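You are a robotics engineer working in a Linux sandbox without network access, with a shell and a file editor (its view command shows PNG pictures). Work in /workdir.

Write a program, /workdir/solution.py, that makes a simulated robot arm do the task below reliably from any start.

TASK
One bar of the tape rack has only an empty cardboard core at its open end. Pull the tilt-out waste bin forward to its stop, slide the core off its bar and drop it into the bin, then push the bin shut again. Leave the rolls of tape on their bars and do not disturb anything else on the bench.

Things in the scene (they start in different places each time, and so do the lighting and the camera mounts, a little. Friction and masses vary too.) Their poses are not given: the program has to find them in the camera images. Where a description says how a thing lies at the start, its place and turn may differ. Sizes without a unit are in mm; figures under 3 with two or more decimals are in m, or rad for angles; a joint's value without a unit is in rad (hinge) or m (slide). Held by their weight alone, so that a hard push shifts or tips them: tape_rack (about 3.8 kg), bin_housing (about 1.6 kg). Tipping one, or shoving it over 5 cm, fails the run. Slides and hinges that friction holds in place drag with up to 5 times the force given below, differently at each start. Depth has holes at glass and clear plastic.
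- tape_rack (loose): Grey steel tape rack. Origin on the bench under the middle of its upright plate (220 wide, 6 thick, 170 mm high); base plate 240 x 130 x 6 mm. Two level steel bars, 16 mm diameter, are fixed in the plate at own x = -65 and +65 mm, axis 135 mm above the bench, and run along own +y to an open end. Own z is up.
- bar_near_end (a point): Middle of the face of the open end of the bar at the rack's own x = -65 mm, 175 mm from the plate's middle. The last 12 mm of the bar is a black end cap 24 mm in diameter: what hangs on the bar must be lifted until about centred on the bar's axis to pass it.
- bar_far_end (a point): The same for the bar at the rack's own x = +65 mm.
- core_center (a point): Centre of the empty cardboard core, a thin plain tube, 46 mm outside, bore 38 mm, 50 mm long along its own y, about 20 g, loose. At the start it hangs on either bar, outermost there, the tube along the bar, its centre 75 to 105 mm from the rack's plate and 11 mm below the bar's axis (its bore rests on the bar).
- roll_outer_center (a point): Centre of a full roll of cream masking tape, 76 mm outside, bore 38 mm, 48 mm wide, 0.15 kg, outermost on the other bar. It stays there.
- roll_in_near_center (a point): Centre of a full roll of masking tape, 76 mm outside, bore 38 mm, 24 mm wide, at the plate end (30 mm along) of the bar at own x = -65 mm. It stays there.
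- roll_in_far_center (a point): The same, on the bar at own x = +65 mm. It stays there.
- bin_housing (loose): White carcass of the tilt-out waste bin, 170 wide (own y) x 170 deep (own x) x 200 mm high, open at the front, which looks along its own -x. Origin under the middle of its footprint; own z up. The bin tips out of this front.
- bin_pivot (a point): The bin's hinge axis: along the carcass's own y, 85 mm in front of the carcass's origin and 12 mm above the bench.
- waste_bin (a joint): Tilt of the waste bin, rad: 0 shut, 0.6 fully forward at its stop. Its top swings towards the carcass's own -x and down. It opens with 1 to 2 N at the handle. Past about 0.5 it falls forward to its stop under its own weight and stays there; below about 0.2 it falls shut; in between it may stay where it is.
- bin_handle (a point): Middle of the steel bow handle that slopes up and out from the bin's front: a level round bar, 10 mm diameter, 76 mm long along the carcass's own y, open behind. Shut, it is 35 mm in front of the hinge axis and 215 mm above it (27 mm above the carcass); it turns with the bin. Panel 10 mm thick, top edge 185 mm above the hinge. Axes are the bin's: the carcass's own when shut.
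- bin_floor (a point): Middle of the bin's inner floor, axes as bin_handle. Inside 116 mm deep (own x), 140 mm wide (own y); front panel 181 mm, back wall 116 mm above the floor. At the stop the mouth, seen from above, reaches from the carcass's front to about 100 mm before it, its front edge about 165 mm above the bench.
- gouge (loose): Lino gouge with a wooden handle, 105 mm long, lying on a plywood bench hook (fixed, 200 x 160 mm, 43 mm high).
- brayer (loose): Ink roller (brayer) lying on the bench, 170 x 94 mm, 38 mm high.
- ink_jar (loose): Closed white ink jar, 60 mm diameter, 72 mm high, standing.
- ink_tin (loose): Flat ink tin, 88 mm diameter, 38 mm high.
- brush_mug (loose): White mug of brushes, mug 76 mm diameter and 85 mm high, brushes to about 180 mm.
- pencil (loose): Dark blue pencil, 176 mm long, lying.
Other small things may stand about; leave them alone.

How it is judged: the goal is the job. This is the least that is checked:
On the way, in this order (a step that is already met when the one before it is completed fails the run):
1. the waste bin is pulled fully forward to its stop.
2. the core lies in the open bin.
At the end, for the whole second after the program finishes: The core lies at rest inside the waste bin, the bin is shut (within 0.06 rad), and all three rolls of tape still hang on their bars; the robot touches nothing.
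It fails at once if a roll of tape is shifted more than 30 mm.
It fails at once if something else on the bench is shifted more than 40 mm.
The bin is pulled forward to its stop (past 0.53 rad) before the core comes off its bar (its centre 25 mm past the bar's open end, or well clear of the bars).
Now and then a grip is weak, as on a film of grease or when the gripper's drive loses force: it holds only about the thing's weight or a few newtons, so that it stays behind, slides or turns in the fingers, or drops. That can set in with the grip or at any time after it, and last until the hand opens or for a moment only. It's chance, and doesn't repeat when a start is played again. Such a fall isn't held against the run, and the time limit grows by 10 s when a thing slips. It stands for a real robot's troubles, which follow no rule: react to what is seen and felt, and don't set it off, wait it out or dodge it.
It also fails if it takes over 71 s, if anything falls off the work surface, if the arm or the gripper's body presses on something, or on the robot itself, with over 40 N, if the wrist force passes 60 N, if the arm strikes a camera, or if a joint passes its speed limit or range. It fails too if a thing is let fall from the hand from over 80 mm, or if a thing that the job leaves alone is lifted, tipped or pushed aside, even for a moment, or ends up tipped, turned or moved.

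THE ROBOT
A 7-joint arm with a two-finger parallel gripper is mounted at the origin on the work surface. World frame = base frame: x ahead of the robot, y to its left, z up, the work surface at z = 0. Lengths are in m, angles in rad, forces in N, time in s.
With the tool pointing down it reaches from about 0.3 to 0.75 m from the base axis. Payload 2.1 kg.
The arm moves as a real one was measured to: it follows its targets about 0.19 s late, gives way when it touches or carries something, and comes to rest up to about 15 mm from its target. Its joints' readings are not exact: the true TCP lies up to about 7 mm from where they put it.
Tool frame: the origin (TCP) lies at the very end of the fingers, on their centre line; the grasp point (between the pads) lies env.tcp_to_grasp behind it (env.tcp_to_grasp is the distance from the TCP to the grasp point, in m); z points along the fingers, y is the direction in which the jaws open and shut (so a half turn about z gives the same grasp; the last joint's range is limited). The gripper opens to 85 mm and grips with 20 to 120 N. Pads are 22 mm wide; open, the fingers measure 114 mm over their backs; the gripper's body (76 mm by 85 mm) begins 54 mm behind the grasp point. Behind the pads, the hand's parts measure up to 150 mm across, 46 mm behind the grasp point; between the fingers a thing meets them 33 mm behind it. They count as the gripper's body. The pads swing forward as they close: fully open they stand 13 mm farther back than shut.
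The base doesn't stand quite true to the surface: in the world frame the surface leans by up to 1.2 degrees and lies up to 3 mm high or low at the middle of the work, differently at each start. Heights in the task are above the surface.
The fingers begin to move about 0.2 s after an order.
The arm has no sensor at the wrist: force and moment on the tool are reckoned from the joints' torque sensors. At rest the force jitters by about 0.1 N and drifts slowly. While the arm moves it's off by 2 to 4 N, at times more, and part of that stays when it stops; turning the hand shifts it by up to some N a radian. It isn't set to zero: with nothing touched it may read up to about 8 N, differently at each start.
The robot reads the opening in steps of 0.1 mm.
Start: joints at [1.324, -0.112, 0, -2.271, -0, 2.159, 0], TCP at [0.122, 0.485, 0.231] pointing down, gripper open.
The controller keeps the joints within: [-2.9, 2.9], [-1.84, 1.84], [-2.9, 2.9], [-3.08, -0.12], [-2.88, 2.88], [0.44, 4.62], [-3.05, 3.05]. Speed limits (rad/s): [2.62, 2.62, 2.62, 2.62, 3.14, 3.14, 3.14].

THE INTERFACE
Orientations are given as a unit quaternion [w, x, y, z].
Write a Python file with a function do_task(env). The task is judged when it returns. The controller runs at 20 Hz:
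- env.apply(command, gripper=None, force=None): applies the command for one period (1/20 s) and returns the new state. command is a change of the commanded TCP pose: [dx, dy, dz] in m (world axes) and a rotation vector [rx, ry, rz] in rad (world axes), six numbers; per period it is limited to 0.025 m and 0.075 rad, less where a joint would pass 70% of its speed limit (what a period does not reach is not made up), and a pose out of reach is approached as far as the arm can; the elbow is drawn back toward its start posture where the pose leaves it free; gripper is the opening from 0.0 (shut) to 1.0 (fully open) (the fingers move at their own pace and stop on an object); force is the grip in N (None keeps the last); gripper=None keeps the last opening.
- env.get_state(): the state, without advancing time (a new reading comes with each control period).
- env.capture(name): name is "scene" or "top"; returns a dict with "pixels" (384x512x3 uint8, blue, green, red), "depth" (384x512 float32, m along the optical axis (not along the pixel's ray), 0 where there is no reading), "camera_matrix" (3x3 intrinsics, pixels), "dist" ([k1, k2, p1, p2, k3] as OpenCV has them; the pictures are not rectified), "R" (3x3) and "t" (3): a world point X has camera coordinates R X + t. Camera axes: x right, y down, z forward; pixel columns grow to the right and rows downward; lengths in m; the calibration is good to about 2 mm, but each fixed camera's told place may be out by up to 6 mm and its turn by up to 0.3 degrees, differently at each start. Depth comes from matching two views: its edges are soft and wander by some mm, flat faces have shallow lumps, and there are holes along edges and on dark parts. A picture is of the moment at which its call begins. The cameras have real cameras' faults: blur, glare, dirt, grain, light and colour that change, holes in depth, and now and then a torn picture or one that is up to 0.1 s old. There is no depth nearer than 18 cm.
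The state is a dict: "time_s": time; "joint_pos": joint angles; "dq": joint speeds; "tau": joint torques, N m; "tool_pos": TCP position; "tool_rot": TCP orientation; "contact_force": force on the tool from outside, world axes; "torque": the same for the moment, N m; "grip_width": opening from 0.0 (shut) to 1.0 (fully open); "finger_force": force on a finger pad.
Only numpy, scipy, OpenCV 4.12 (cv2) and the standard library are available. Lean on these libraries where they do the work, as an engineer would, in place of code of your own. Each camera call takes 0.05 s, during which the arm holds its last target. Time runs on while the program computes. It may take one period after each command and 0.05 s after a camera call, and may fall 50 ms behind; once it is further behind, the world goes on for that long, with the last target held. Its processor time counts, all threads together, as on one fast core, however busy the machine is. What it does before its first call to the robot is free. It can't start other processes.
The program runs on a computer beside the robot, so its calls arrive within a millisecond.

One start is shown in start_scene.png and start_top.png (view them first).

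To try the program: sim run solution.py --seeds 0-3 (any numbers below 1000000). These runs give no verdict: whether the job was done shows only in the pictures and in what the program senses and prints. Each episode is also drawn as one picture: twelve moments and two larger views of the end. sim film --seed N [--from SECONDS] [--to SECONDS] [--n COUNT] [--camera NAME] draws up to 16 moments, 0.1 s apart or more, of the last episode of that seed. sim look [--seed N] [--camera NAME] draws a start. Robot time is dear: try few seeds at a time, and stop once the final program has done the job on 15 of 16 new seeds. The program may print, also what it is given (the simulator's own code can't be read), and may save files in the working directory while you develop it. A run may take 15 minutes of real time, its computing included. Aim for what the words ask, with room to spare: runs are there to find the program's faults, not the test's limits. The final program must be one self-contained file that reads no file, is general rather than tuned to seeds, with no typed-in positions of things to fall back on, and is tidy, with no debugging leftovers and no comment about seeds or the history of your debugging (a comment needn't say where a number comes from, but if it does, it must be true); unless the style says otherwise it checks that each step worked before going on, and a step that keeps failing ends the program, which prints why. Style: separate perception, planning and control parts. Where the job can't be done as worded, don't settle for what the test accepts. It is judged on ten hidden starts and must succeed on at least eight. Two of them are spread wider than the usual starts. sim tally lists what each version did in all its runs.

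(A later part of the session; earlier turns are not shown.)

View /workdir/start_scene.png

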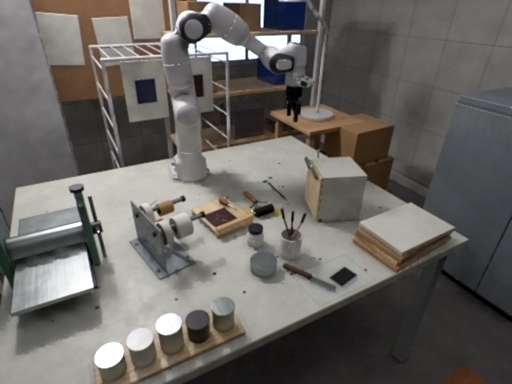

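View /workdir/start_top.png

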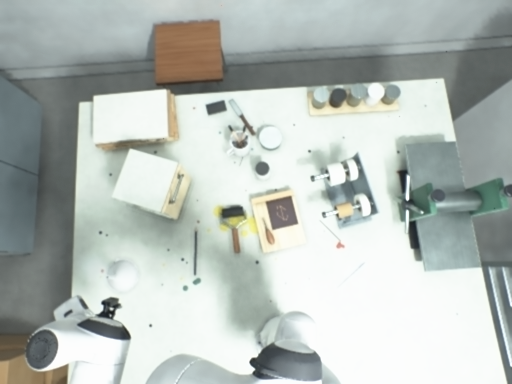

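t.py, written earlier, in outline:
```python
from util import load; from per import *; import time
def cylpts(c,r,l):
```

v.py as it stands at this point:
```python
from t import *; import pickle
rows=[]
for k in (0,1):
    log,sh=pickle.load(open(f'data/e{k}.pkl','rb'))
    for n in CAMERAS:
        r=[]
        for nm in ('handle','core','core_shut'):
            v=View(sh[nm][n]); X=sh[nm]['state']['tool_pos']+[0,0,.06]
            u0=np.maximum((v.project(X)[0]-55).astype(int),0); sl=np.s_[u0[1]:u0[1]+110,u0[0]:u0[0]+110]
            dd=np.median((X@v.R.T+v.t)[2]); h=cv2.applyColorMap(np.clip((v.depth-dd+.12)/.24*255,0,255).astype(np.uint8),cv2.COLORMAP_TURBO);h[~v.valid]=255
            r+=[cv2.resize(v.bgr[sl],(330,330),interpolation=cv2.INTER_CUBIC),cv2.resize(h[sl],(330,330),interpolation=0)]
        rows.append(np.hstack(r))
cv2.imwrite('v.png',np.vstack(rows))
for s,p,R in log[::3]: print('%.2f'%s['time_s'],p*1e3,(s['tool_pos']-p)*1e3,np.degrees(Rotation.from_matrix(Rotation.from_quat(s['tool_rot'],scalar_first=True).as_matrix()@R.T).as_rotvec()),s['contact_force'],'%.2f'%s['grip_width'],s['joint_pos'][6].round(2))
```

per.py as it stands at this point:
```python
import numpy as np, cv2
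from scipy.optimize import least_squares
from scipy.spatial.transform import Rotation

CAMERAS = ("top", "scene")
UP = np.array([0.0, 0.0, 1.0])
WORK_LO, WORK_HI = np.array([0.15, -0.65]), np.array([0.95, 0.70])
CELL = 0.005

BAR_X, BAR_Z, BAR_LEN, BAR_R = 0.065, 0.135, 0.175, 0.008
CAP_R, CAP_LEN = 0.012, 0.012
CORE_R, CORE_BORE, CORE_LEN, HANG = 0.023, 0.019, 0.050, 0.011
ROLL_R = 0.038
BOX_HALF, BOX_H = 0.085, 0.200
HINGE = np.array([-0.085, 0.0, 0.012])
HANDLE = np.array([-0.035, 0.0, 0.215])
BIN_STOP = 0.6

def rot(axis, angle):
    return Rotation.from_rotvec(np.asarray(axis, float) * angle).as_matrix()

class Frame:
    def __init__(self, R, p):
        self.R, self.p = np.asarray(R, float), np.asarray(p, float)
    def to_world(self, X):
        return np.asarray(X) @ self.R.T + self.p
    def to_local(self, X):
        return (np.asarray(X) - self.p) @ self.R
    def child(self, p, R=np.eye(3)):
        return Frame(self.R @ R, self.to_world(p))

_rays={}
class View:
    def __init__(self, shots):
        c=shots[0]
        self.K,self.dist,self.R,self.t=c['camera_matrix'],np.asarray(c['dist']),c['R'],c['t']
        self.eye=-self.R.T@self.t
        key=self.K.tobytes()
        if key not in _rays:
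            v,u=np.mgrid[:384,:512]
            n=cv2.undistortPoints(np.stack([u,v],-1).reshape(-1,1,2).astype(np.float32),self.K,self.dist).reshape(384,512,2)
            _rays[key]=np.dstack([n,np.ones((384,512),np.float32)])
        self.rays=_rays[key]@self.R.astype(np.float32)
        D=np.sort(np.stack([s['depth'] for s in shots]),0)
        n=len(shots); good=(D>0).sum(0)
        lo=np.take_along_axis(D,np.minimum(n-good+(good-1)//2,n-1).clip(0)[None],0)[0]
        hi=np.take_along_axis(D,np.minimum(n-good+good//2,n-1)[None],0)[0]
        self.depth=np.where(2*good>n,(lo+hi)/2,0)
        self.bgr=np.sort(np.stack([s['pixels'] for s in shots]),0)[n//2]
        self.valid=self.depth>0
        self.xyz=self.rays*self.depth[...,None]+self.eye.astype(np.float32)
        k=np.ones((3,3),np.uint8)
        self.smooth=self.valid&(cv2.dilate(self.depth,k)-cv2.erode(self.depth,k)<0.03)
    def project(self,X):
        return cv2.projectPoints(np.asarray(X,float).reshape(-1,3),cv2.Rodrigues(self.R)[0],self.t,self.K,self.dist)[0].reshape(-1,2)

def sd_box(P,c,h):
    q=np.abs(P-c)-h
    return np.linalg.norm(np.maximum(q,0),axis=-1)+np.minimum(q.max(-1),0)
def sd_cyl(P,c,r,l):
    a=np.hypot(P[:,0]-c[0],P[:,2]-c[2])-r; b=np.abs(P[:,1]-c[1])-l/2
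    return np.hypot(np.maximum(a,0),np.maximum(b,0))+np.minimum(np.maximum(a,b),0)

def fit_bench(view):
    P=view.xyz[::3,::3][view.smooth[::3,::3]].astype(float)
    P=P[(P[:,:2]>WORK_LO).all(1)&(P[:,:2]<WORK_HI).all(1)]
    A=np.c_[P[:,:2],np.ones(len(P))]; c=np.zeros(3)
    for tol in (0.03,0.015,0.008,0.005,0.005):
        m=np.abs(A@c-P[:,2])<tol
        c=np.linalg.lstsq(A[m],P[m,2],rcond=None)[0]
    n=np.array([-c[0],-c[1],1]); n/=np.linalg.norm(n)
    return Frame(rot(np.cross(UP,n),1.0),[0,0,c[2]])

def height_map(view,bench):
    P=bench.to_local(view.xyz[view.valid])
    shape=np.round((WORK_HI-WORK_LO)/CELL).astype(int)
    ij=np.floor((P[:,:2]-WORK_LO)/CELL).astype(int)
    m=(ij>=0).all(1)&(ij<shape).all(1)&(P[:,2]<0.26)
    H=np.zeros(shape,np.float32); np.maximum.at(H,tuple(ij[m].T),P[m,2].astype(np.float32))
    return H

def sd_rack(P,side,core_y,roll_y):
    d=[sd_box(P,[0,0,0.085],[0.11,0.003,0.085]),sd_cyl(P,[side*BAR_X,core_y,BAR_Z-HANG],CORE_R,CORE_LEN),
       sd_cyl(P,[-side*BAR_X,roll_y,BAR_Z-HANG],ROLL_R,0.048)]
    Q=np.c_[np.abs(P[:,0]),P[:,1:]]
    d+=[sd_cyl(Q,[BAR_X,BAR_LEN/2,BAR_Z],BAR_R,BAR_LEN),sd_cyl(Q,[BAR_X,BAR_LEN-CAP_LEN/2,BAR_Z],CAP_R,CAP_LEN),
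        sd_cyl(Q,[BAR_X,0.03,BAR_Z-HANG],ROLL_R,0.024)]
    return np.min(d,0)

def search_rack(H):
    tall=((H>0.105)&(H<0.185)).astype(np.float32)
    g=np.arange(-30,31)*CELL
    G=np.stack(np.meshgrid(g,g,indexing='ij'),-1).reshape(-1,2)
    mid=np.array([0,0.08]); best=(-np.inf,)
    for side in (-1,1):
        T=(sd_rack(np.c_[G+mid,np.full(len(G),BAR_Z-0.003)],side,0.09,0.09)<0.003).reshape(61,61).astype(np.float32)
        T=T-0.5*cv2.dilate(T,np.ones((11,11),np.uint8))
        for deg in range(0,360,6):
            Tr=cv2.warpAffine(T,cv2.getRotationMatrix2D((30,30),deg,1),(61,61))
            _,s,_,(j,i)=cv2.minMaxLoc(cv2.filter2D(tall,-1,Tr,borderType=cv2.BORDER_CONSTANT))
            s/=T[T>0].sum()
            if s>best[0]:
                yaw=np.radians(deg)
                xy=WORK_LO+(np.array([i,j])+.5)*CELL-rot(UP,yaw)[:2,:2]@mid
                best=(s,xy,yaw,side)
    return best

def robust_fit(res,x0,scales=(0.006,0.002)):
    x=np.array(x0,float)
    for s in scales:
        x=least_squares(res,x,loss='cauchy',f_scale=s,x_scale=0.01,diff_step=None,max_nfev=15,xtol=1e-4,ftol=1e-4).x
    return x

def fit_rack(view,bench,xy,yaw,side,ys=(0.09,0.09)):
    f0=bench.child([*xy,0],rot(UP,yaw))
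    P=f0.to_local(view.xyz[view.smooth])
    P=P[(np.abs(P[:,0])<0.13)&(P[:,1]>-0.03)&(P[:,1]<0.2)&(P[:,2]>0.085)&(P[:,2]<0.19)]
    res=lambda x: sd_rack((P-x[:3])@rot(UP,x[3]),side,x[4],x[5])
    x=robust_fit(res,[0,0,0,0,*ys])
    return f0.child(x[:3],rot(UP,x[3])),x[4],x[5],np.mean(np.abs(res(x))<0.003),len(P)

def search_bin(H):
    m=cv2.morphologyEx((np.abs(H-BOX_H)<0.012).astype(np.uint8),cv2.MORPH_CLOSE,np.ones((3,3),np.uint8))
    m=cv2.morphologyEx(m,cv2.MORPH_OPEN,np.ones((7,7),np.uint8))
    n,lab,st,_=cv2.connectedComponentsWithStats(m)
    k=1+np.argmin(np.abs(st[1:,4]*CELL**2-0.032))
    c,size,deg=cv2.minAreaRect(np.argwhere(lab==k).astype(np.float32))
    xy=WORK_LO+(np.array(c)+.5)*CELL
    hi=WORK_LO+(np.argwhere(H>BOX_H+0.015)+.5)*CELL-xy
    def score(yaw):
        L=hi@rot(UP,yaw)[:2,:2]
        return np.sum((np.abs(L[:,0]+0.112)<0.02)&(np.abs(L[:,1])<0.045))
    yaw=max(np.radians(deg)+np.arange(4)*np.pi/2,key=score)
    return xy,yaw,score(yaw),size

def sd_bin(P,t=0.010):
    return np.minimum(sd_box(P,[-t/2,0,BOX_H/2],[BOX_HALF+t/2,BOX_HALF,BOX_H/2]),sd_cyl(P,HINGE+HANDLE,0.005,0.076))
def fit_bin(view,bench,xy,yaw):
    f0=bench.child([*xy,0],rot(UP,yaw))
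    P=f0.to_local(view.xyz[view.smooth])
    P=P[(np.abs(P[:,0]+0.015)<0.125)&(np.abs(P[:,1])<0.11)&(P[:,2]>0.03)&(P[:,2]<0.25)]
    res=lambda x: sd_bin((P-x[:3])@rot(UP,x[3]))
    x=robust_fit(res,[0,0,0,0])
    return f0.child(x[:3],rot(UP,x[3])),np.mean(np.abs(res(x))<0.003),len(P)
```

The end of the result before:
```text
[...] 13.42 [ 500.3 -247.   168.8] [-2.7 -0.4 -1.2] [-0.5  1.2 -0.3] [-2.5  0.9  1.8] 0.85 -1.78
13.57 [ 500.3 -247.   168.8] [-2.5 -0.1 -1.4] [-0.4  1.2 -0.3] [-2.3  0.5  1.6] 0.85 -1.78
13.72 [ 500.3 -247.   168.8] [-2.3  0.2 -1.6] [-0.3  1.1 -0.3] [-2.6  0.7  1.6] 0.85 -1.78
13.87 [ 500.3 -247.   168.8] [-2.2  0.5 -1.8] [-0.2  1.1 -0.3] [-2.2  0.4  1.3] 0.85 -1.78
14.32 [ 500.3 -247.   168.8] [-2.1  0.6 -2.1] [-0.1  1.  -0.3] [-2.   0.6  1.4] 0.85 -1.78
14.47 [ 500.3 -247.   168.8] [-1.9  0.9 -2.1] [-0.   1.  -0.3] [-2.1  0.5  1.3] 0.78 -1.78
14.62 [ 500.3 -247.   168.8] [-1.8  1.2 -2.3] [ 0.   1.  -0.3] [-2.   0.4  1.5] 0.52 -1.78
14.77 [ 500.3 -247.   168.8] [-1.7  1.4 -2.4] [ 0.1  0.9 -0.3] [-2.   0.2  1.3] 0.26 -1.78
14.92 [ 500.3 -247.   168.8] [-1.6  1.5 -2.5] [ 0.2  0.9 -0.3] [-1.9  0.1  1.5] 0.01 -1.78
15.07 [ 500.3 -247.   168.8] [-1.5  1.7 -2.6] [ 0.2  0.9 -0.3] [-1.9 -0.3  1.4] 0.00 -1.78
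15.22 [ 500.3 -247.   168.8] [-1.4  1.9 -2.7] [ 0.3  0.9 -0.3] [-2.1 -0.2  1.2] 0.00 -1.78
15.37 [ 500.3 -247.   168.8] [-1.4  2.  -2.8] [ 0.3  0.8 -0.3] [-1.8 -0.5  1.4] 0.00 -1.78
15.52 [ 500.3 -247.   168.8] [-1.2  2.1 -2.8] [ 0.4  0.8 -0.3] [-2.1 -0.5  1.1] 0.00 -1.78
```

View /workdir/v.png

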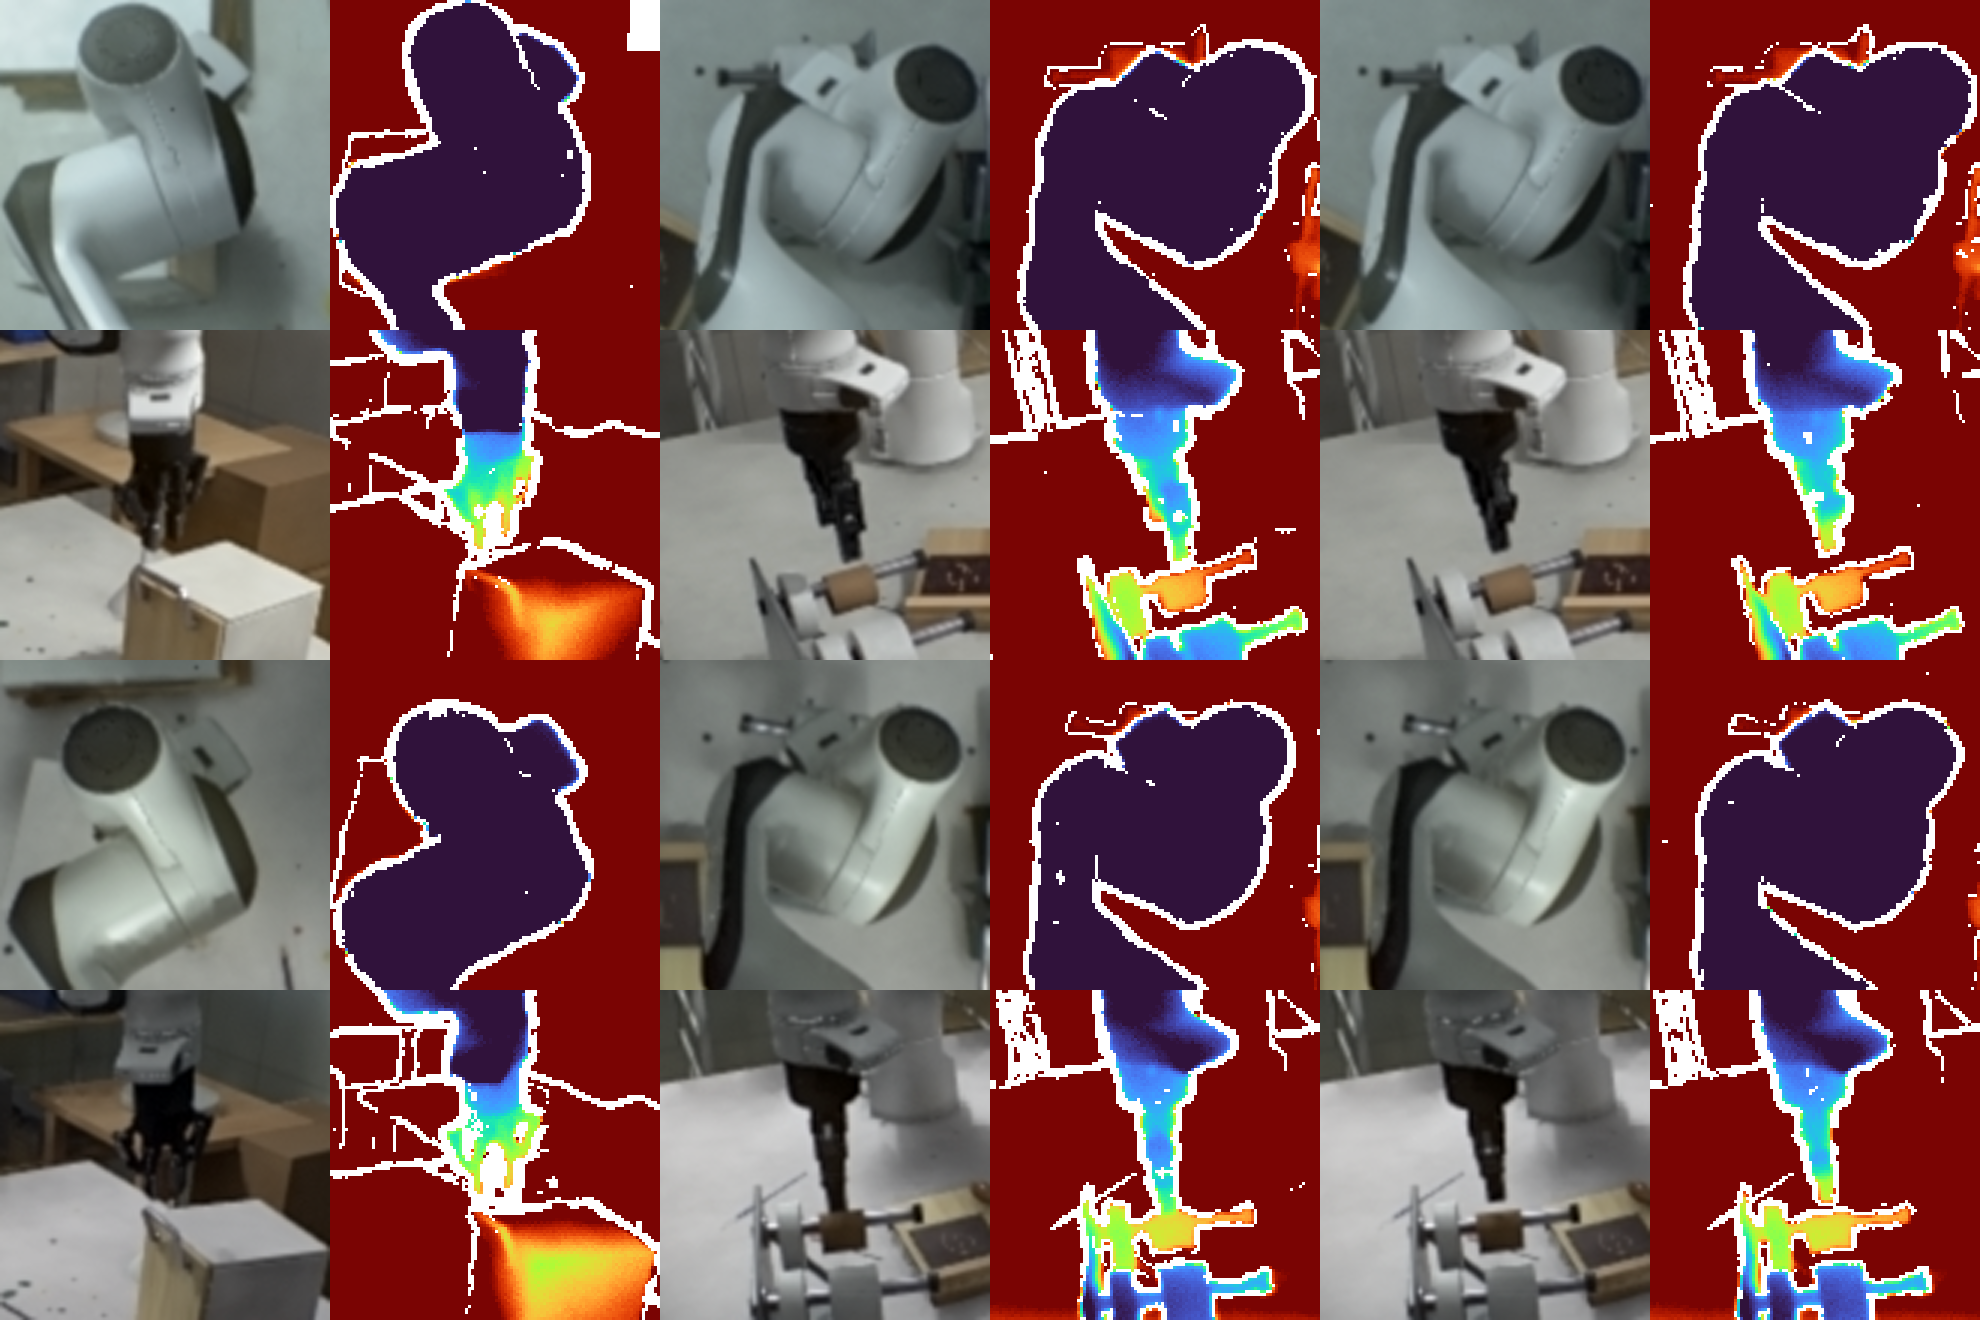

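```bash
cd /workdir; cat > v.py <<'E'
from t import *; import pickle
rows=[]
for k in (0,1):
    log,sh=pickle.load(open(f'data/e{k}.pkl','rb')); r=[]
    for nm in ('handle','core','core_shut'):
        v=View(sh[nm]['scene']); s=sh[nm]['state']; T=Frame(Rotation.from_quat(s['tool_rot'],scalar_first=True).as_matrix(),s['tool_pos'])
        P=T.to_local(v.xyz[v.smooth]); P=P[(np.abs(P[:,:2])<.11).all(1)&(P[:,2]<.01)&(P[:,2]>-.27)]
        print(T.to_local(v.eye))
        for a in (0,1):
            im=np.full((750,330*1,3),255,np.uint8); im=np.full((850,480,3),255,np.uint8)
            for g in range(-300,300,20):
                cv2.line(im,(240+g*3,0),(240+g*3,850),(220,220,220) if g%100 else (100,100,100)); cv2.line(im,(0,810+g*3),(480,810+g*3),(220,220,220) if g%100 else (100,100,100))
            col=cv2.applyColorMap(np.clip((P[:,1-a]+.07)/.14*255,0,255).astype(np.uint8)[None],cv2.COLORMAP_TURBO)[0]
            for p,c in zip(P,col): cv2.circle(im,(int(240+p[a]*3000),int(810+p[2]*3000)),3,c.tolist(),-1)
            r.append(im)
    rows.append(np.hstack(r))
cv2.imwrite('v.png',cv2.resize(np.vstack(rows),None,fx=.7,fy=.7,interpolation=cv2.INTER_AREA))
E
python3 v.py
```

View /workdir/v.png

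View /workdir/pics/film_14_4.png

```text
[ 0.8  0.8 -0.6]
[-0.2  0.9 -0.6]
[-0.2  0.9 -0.6]
[ 1.1  0.6 -0.6]
[ 0.   1.  -0.6]
[ 0.1  1.  -0.6]
```

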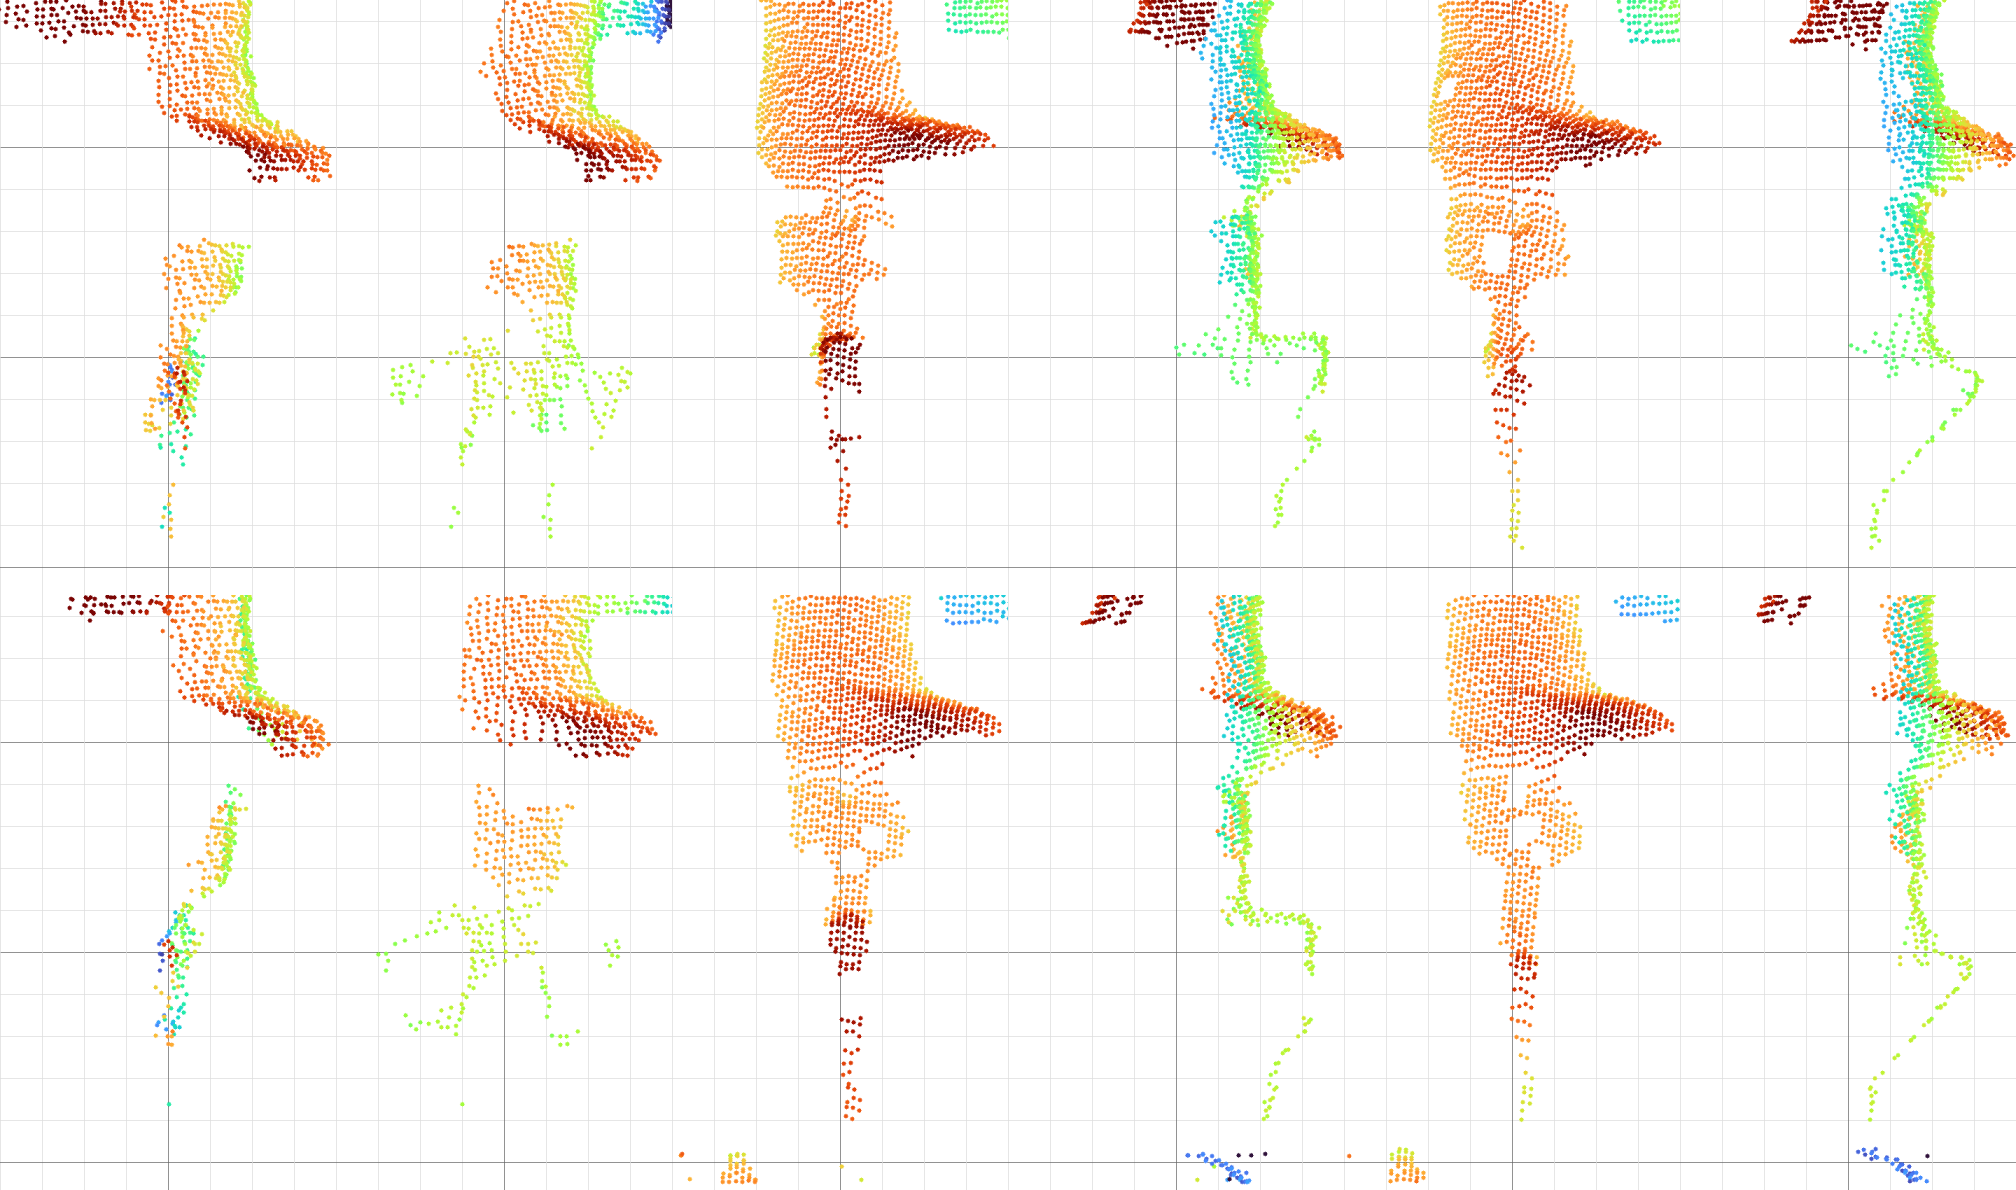

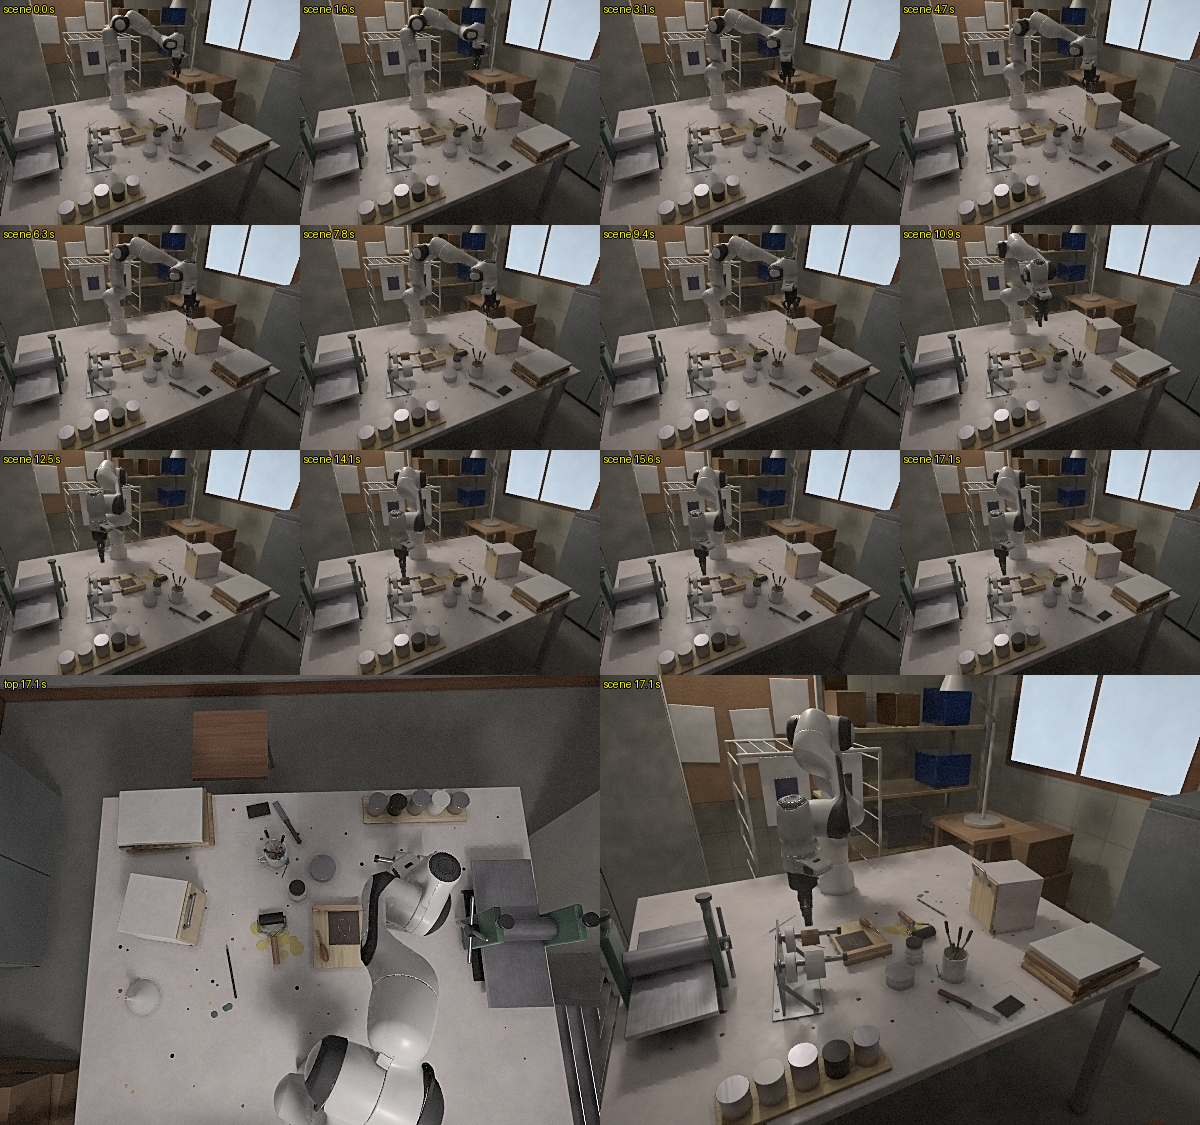

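```bash
cd /workdir; cat >> per.py <<'E'

def sd_link(P,a,b,r,hw):
    a,b=np.array(a),np.array(b); Q=P[:,1:]-a; e=b-a
    u=np.clip(Q@e/(e@e),0,1); s=np.linalg.norm(Q-u[:,None]*e,axis=1)-r; t=np.abs(P[:,0])-hw
    return np.hypot(np.maximum(s,0),np.maximum(t,0))+np.minimum(np.maximum(s,t),0)
def linkage(gap):
    y=gap/2-0.0055
    S=np.array([0.0132+y,-0.1017+np.sqrt(0.0575**2-y*y)])
    F=S+[0.018,-0.0065]; D=np.array([0.0306,-0.1077])
    e=F-D; L=np.linalg.norm(e); a=np.arctan2(e[1],e[0])-np.arccos((0.0317**2+L*L-0.0476**2)/(2*0.0317*L))
    return D,D+0.0317*np.array([np.cos(a),np.sin(a)]),F,S
def sd_hand(P,gap):
    Q=np.c_[P[:,0],np.abs(P[:,1]),P[:,2]]; D,C,F,S=linkage(gap)
    return np.min([sd_cyl(Q[:,[0,2,1]],[0,-0.157,0],0.0375,0.044),
        sd_box(Q,[0,0,-0.115],[0.016,0.039,0.025]),
        sd_link(Q,D,C,0.006,0.011),sd_link(Q,C,F,0.005,0.011),sd_link(Q,[0.0132,-0.1017],S,0.006,0.0175),
        sd_link(Q,F,S+[0,0.008],0.005,0.012),sd_link(Q,S+[0,0.005],S+[-0.002,0.040],0.005,0.011)],0)
def fit_hand(view,T,gap,x0=(0,0,0),zmin=-0.175):
    P=T.to_local(view.xyz[view.smooth]); P=P[(np.abs(P[:,0])<0.06)&(np.abs(P[:,1])<0.095)&(P[:,2]>zmin)&(P[:,2]<0.012)]
    res=lambda x: sd_hand(P-x,gap)
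    x=robust_fit(res,x0,(0.008,0.003))
    return x,np.mean(np.abs(res(x))<0.003),len(P)
E
python3 - <<'E'
s=open('/workdir/per.py').read()
s=s.replace("self.smooth=self.valid&(cv2.dilate(self.depth,k)-cv2.erode(self.depth,k)<0.03)","self.smooth=self.valid&(self.depth-cv2.erode(np.where(self.valid,self.depth,9).astype(np.float32),k)<0.015)")
open('/workdir/per.py','w').write(s)
E
python3 t.py | cut -c1-150 | head -40
cat > v.py <<'E'
from t import *; import pickle
def handlines(gap):
    D,C,F,S=linkage(gap); L=[]
    for sg in(-1,1):
        for x in(-.011,.011): L.append(np.array([[x,sg*p[0],p[1]] for p in (D,C,F,S,S+[-.007,.007],S+[-.007,.0445])]))
        L.append(np.array([[x,sg*(S[0]-.007),S[1]+.0445] for x in(-.011,.011)]))
    a=np.linspace(0,6.283,30); L.append(np.c_[.0375*np.cos(a),.0375*np.sin(a),a*0-.135]); return L
if __name__=='__main__':
  rows=[]
  for k in (0,1):
    log,sh=pickle.load(open(f'data/e{k}.pkl','rb')); r=[]
    for nm in ('handle','core','core_shut'):
        v=View(sh[nm]['scene']); s=sh[nm]['state']; T=Frame(Rotation.from_quat(s['tool_rot'],scalar_first=True).as_matrix(),s['tool_pos'])
        gap=s['grip_width']*.085; x,q,N=fit_hand(v,T,gap); print(k,nm,T.R@x*1e3,round(q,2),N,[T.R@fit_hand(View([c]),T,gap)[0]*1e3 for c in sh[nm]['scene']])
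        v.bgr=(255*(v.bgr/255.)**.5).astype(np.uint8)
        r.append(crop(v,T.to_world([0,0,-.07]),[T.to_world(L+x) for L in handlines(gap)],32,10))
    rows.append(np.hstack(r))
  cv2.imwrite('v.png',np.vstack(rows))
E
python3 v.py
```

View /workdir/v.png

```text
0 0.61 1 29 [184.4 169. ]
    top [  3.2 -10.9] rack [ 471.3 -249.6   -0.7] -13.9 dz -1.6 cy 102.3 ry 100.8 q 0.86 1076 bin [466.9 434.5   7.9] 84.0 dz -0.4 0.92
  scene [  3.6 -14.6] rack [ 471.4 -245.8    2.4] -13.6 dz -1.8 cy 101.2 ry 103.0 q 0.82 791 bin [461.6 435.2  13.8] 84.4 dz -0.4 0.92
1 0.65 -1 24 [171.8 199.7]
    top [16.9 -3.5] rack [ 585.9 -226.1   -8.5] 12.2 dz -0.9 cy 87.4 ry 76.1 q 0.87 1260 bin [497.3 429.4  -4.5] 95.9 dz -0.7 0.93
  scene [15.2 -0.8] rack [ 593.5 -238.9   -5.9] 13.4 dz -0.9 cy 99.0 ry 81.2 q 0.84 1662 bin [501.4 420.9  -2.9] 95.7 dz 0.2 0.89
2 0.68 1 34 [201.3 169.8]
    top [ -3.3 -15. ] rack [ 425.4 -364.5   -9. ] -11.7 dz -1.2 cy 94.2 ry 95.4 q 0.86 1432 bin [469.6 373.2   3.5] 74.0 dz 0.0 0.93
  scene [ -0.6 -17.2] rack [ 419.8 -360.1   -4.7] -11.1 dz -0.9 cy 90.7 ry 91.9 q 0.84 995 bin [461.4 373.2   8.5] 74.3 dz -0.4 0.91
3 0.66 -1 22 [171.7 183.7]
    top [-17.3  -1.3] rack [ 565.3 -343.6    1.9] 2.0 dz -1.2 cy 81.8 ry 78.3 q 0.87 1348 bin [536.7 453.5   3.3] 94.2 dz -0.3 0.91
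  scene [-19.6  -4.1] rack [ 566.4 -341.1   -6.6] 3.9 dz -0.7 cy 94.7 ry 77.9 q 0.89 1228 bin [535.4 458.2  -3.9] 93.8 dz -0.7 0.89
4 0.64 -1 29 [191.  169.3]
    top [13.   2.1] rack [ 545.8 -337.5   -6. ] -12.0 dz -1.6 cy 79.9 ry 87.3 q 0.85 1152 bin [507.1 474.   -5.6] 80.5 dz -0.0 0.91
  scene [15.7  4.3] rack [ 544.8 -337.3    9.1] -11.1 dz -0.5 cy 86.4 ry 92.6 q 0.88 1099 bin [499.8 473.3   6.7] 79.9 dz -0.0 0.91
5 0.64 1 27 [190.8 166.5]
    top [  1.3 -16.9] rack [ 480.7 -346.1   -7.1] -5.9 dz -1.7 cy 100.8 ry 83.1 q 0.88 1237 bin [538.9 468.7   7.4] 86.5 dz -1.0 0.92
  scene [  3.7 -14.6] rack [ 482.9 -348.1   -7.1] -6.4 dz -1.4 cy 102.4 ry 87.2 q 0.84 892 bin [535.  467.4   6. ] 86.3 dz -0.2 0.91
6 0.67 -1 32 [201.2 169.9]
    top [7.7 3.1] rack [ 477.2 -367.7    3. ] 9.0 dz -2.0 cy 87.3 ry 87.8 q 0.87 1416 bin [585.  411.8   1. ] 63.4 dz -0.7 0.92
  scene [3.6 6. ] rack [ 487.3 -366.6   -2.2] 8.9 dz -0.6 cy 88.9 ry 90.9 q 0.89 1081 bin [591.8 415.   -7.2] 63.6 dz -0.5 0.91
7 0.64 1 23 [180. 170.]
    top [12.8 -0.5] rack [ 549.9 -261.2   -0.5] -3.4 dz -0.9 cy 77.2 ry 92.6 q 0.90 1191 bin [593.4 386.8   0.3] 89.3 dz 0.1 0.93
  scene [13.5 -5. ] rack [ 546.3 -263.3    1.4] -3.2 dz -0.3 cy 80.9 ry 92.9 q 0.88 1046 bin [590.7 384.9   3.6] 89.3 dz -0.8 0.90
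8 0.64 -1 26 [201.5 167.9]
    top [-12.7 -15.4] rack [ 568.9 -283.8   -4.1] -7.1 dz -1.9 cy 103.7 ry 86.7 q 0.85 1082 bin [478.6 380.7   6.3] 64.7 dz -0.5 0.93
  scene [ -6.4 -17. ] rack [ 568.1 -277.2   -0.2] -7.7 dz -0.3 cy 102.7 ry 86.1 q 0.88 1142 bin [476.6 387.8  10.4] 63.8 dz -0.5 0.90
9 0.66 -1 25 [179.4 172.5]
    top [13.6  8.5] rack [ 464.7 -252.4    1.2] -8.4 dz -1.9 cy 91.0 ry 81.2 q 0.84 1138 bin [522.1 316.8  -2.5] 82.7 dz 0.1 0.90
  scene [13.8  3.6] rack [ 458.8 -252.6    4.6] -8.7 dz -0.3 cy 89.3 ry 83.0 q 0.86 885 bin [513.1 311.6   1.5] 81.9 dz -0.6 0.93
10 0.65 -1 33 [197.9 171.6]
    top [-3.8  6.5] rack [ 451.6 -284.9   -2.8] -13.7 dz -1.5 cy 102.0 ry 94.1 q 0.84 1112 bin [499.4 509.7  -6.7] 76.2 dz -0.4 0.92
  scene [-3.7  8. ] rack [ 457.4 -289.1    0.6] -13.2 dz -1.0 cy 94.2 ry 87.7 q 0.82 908 bin [500.1 501.7  -5.7] 74.8 dz -1.1 0.91
11 0.63 -1 13 [181.7 170.3]
    top [ 17.3 -12.2] rack [ 507.4 -263.8    0.3] -10.5 dz -2.0 cy 76.2 ry 97.7 q 0.86 1127 bin [608.7 302.8   5.7] 81.4 dz -1.8 0.92
  scene [ 12.1 -10.5] rack [ 512.2 -260.5   -0.8] -9.9 dz 1.0 cy 79.3 ry 100.8 q 0.87 921 bin [614.7 308.1   2.1] 80.7 dz -0.9 0.94
0.33234985799999706 0.5735416020000024 0.5436880789999989
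0 handle [-5.3  6.7 -8.7] 0.72 467 [array([-5.4,  7.1, -8.9]), array([-4. ,  6.1, -8.6]), array([-6.2,  5.9, -6.2])]
0 core [ 0.1  3.4 -4.8] 0.84 550 [array([ 0.3,  3.7, -4.9]), array([-0.3,  3.1, -3.9]), array([ 0.8,  3.8, -4.8])]
0 core_shut [-0.3  4.  -2. ] 0.86 501 [array([-0.4,  4.7, -1.4]), array([-0.1,  4.1, -1.2]), array([-0.4,  3.4, -5.2])]
1 handle [-8.2  2.  -1.6] 0.67 411 [array([-7.7,  1.8, -1.5]), array([-7.7,  3.1, -1.3]), array([-8.8,  0.6,  0.1])]
1 core [-3.1  4.4  1.5] 0.71 475 [array([-3.4,  3.1,  2. ]), array([-3.3,  3.7,  1. ]), array([-2.9,  5.5,  3.8])]
1 core_shut [-3.2  4.7  2.3] 0.67 448 [array([-3.4,  3.8,  2.5]), array([-2.9,  4.3, -8.2]), array([-2.3,  6.3,  2.3])]
```

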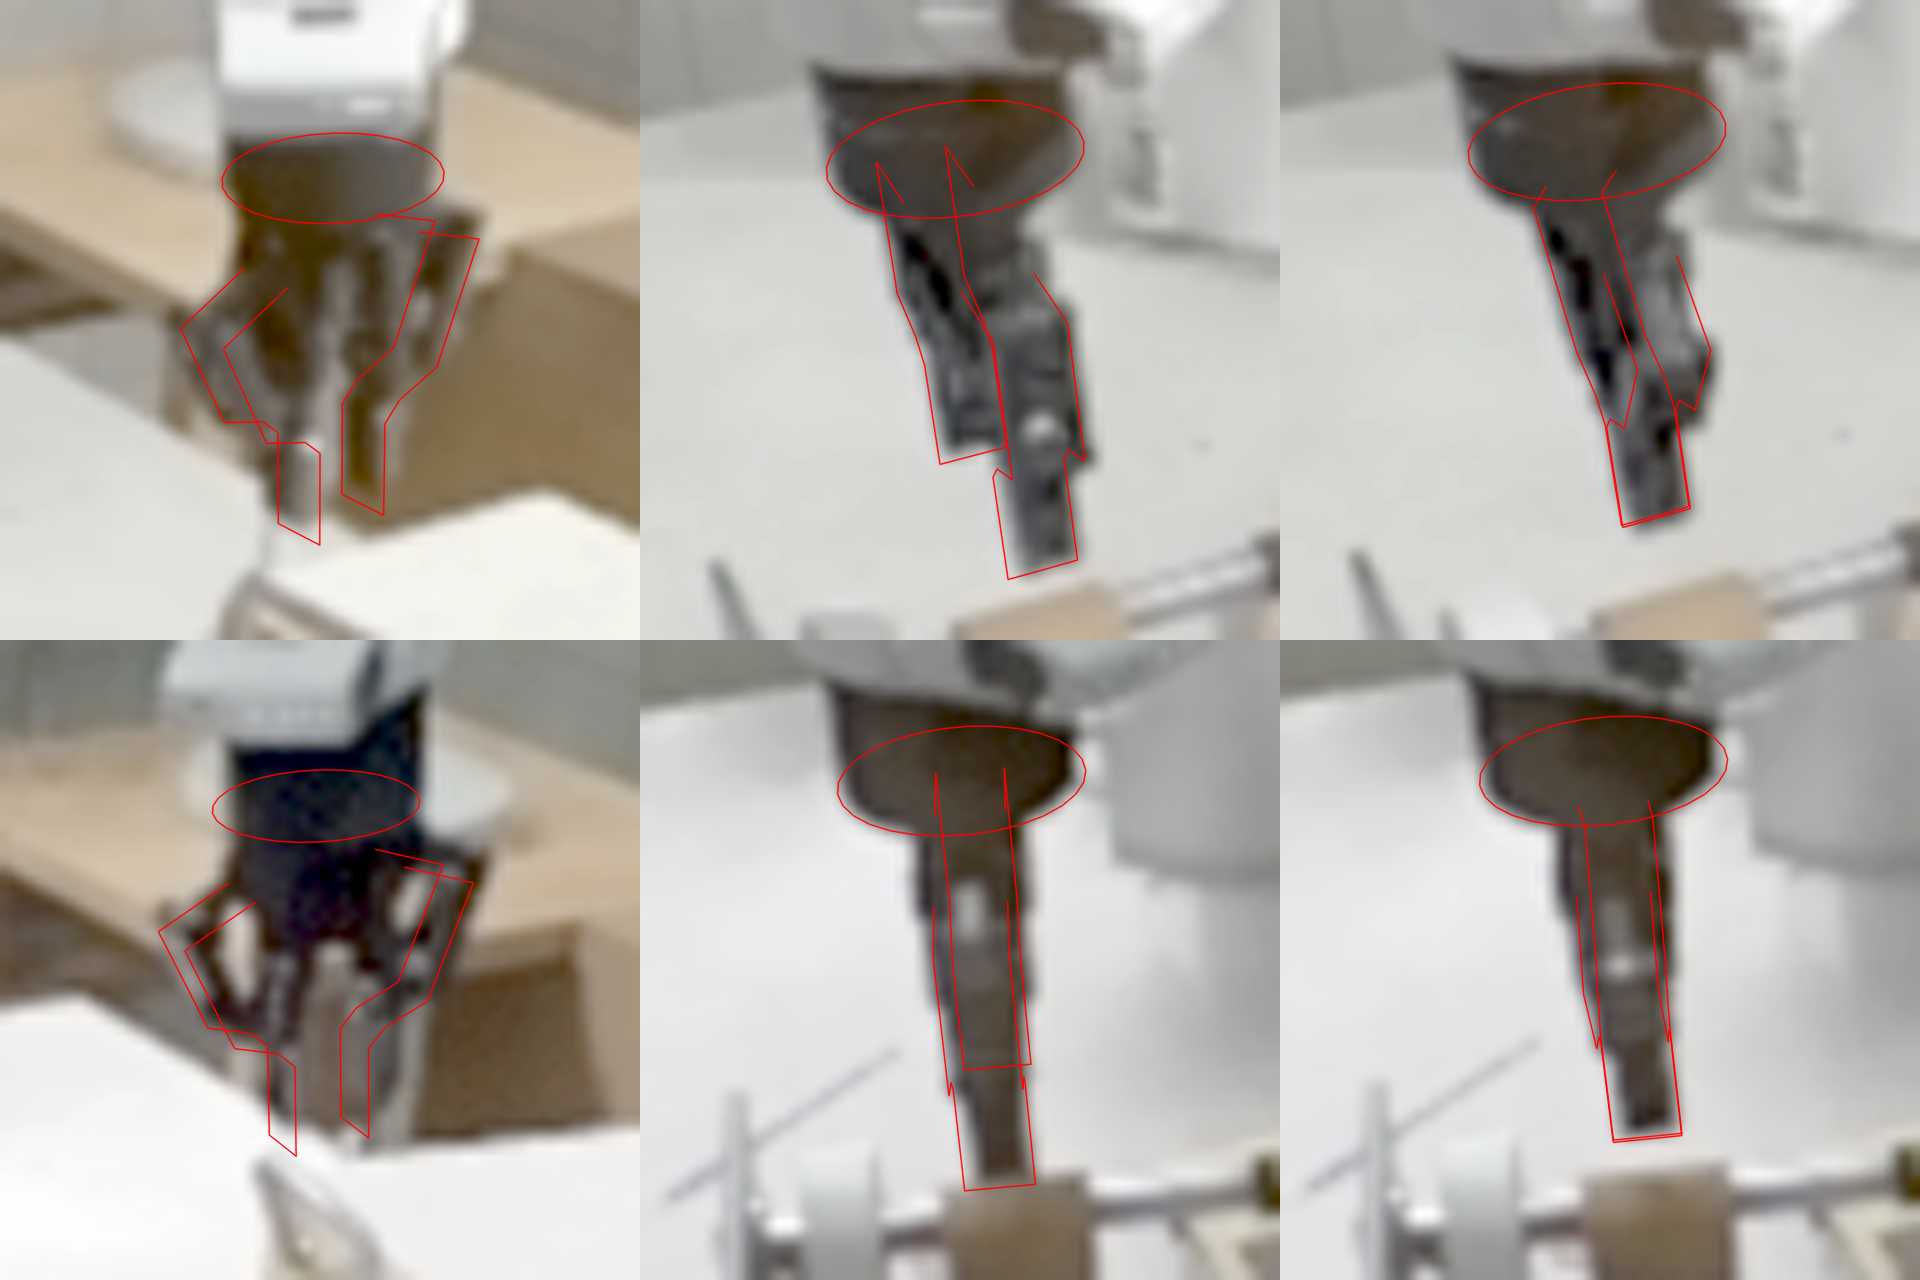

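```bash
cd /workdir; cat > v.py <<'E'
from t import *
np.set_printoptions(precision=2)
for k in range(12):
    d=load(k); V={n:View(d[n]) for n in CAMERAS}; B={n:fit_bench(V[n]) for n in CAMERAS}
    H=height_map(V['top'],B['top']); s,xy,yaw,side=search_rack(H);bxy,byaw,sc,size=search_bin(H)
    for n in CAMERAS:
        v=V[n]; f,cy,ry,q,N=fit_rack(v,B[n],xy,yaw,side);b,_,_=fit_bin(v,B[n],bxy,byaw)
        L=np.log(v.bgr+2.); Z=B[n].to_local(v.xyz); m=v.valid&(np.abs(Z[...,2])<.005)&(Z[...,0]>.15)&(Z[...,0]<.9)&(np.abs(Z[...,1])<.6)
        w=np.median(L[m],0); L=L-w; C=np.dstack([L[...,2]-L[...,0],L[...,2]-L[...,1],L[...,1]])
        P=f.to_local(v.xyz.reshape(-1,3)); C=C.reshape(-1,3); Pb=b.to_local(v.xyz.reshape(-1,3))
        mc=sd_cyl(P,[side*BAR_X,cy,.124],.026,.036)<0; mr=sd_cyl(P,[-side*BAR_X,ry,.124],.04,.036)<0; mp=sd_box(Pb,[-.095,0,.1],[.006,.06,.06])<0
        br=(sd_cyl(P,[side*BAR_X,.1,.124],.032,.16)<0)&(C[:,0]>.35)&v.smooth.ravel()
        print(k,n[:3],'core',np.percentile(C[mc,0],[10,50,90]),np.median(C[mc],0)[1:],'roll',np.median(C[mr],0),'panel',np.median(C[mp],0),'cy %.0f'%(cy*1e3),br.sum(),(np.percentile(P[br,1],[5,95]).mean()*1e3).round())
E
python3 v.py
```

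```text
0 top core [0.33 0.47 0.52] [ 0.24 -0.25] roll [-0.03  0.    0.19] panel [ 0.07  0.04 -0.21] cy 102 126 105.0
0 sce core [0.39 0.51 0.6 ] [ 0.24 -0.68] roll [ 0.01  0.01 -0.28] panel [ 0.26  0.1  -0.43] cy 101 151 101.0
1 top core [0.41 0.49 0.54] [ 0.24 -0.4 ] roll [0.01 0.   0.13] panel [ 0.21  0.05 -0.31] cy 87 133 88.0
1 sce core [0.27 0.4  0.44] [ 0.21 -0.53] roll [ 0.    0.   -0.05] panel [ 0.27  0.08 -0.37] cy 99 98 94.0
2 top core [0.41 0.54 0.6 ] [ 0.21 -0.61] roll [ 0.01 -0.02 -0.1 ] panel [ 0.18  0.07 -0.48] cy 94 145 97.0
2 sce core [0.37 0.57 0.68] [ 0.23 -0.74] roll [ 0.02 -0.01 -0.29] panel [ 0.32  0.09 -0.41] cy 91 177 93.0
3 top core [0.32 0.43 0.49] [ 0.21 -0.53] roll [-0.03  0.01  0.09] panel [ 0.26  0.09 -0.4 ] cy 82 104 88.0
3 sce core [0.32 0.44 0.49] [ 0.2  -0.45] roll [-0.03 -0.    0.13] panel [ 0.42  0.15 -0.56] cy 95 144 89.0
4 top core [0.34 0.46 0.52] [ 0.18 -0.42] roll [-0.02 -0.03  0.18] panel [ 0.24  0.07 -0.45] cy 80 120 86.0
4 sce core [0.36 0.58 0.67] [ 0.22 -0.96] roll [-0.01 -0.02 -0.49] panel [ 0.33  0.09 -0.48] cy 86 140 115.0
5 top core [0.31 0.44 0.5 ] [ 0.19 -0.43] roll [ 0.03  0.04 -0.05] panel [ 0.11  0.06 -0.37] cy 101 108 105.0
5 sce core [0.37 0.59 0.78] [ 0.23 -0.78] roll [ 0.06  0.05 -0.43] panel [ 0.39  0.16 -0.6 ] cy 102 175 100.0
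6 top core [0.39 0.48 0.53] [ 0.22 -0.37] roll [-0.02 -0.    0.09] panel [ 0.27  0.1  -0.21] cy 87 122 89.0
6 sce core [0.33 0.52 0.64] [ 0.22 -0.88] roll [ 0.   -0.   -0.47] panel [ 0.27  0.09 -0.15] cy 89 123 85.0
7 top core [0.35 0.5  0.58] [ 0.2  -0.53] roll [ 0.07  0.01 -0.05] panel [ 0.21  0.11 -0.69] cy 77 141 78.0
7 sce core [0.23 0.31 0.37] [ 0.14 -0.8 ] roll [ 0.05  0.   -0.43] panel [ 0.4   0.17 -0.78] cy 81 39 79.0
8 top core [0.38 0.53 0.56] [ 0.21 -0.56] roll [-0.02  0.01  0.02] panel [ 0.26  0.12 -0.51] cy 104 135 103.0
8 sce core [0.39 0.47 0.5 ] [ 0.2  -0.48] roll [-0.02  0.    0.15] panel [ 0.22  0.12 -0.46] cy 103 147 98.0
9 top core [0.29 0.39 0.43] [ 0.21 -0.35] roll [-0.04  0.02  0.09] panel [ 0.14  0.05 -0.29] cy 91 93 93.0
9 sce core [0.32 0.58 0.8 ] [ 0.27 -0.68] roll [-0.04 -0.   -0.17] panel [ 0.41  0.12 -0.44] cy 89 126 89.0
10 top core [0.22 0.31 0.35] [ 0.13 -0.13] roll [0.01 0.01 0.05] panel [ 0.12  0.02 -0.42] cy 102 13 105.0
10 sce core [0.34 0.58 0.76] [ 0.27 -0.85] roll [ 0.04  0.01 -0.49] panel [ 0.31  0.12 -0.65] cy 94 115 101.0
11 top core [0.33 0.43 0.48] [ 0.21 -0.43] roll [0.02 0.01 0.16] panel [ 0.14  0.06 -0.29] cy 76 120 76.0
11 sce core [0.28 0.44 0.52] [ 0.22 -0.84] roll [ 0.03  0.03 -0.37] panel [ 0.34  0.14 -0.43] cy 79 114 75.0
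```

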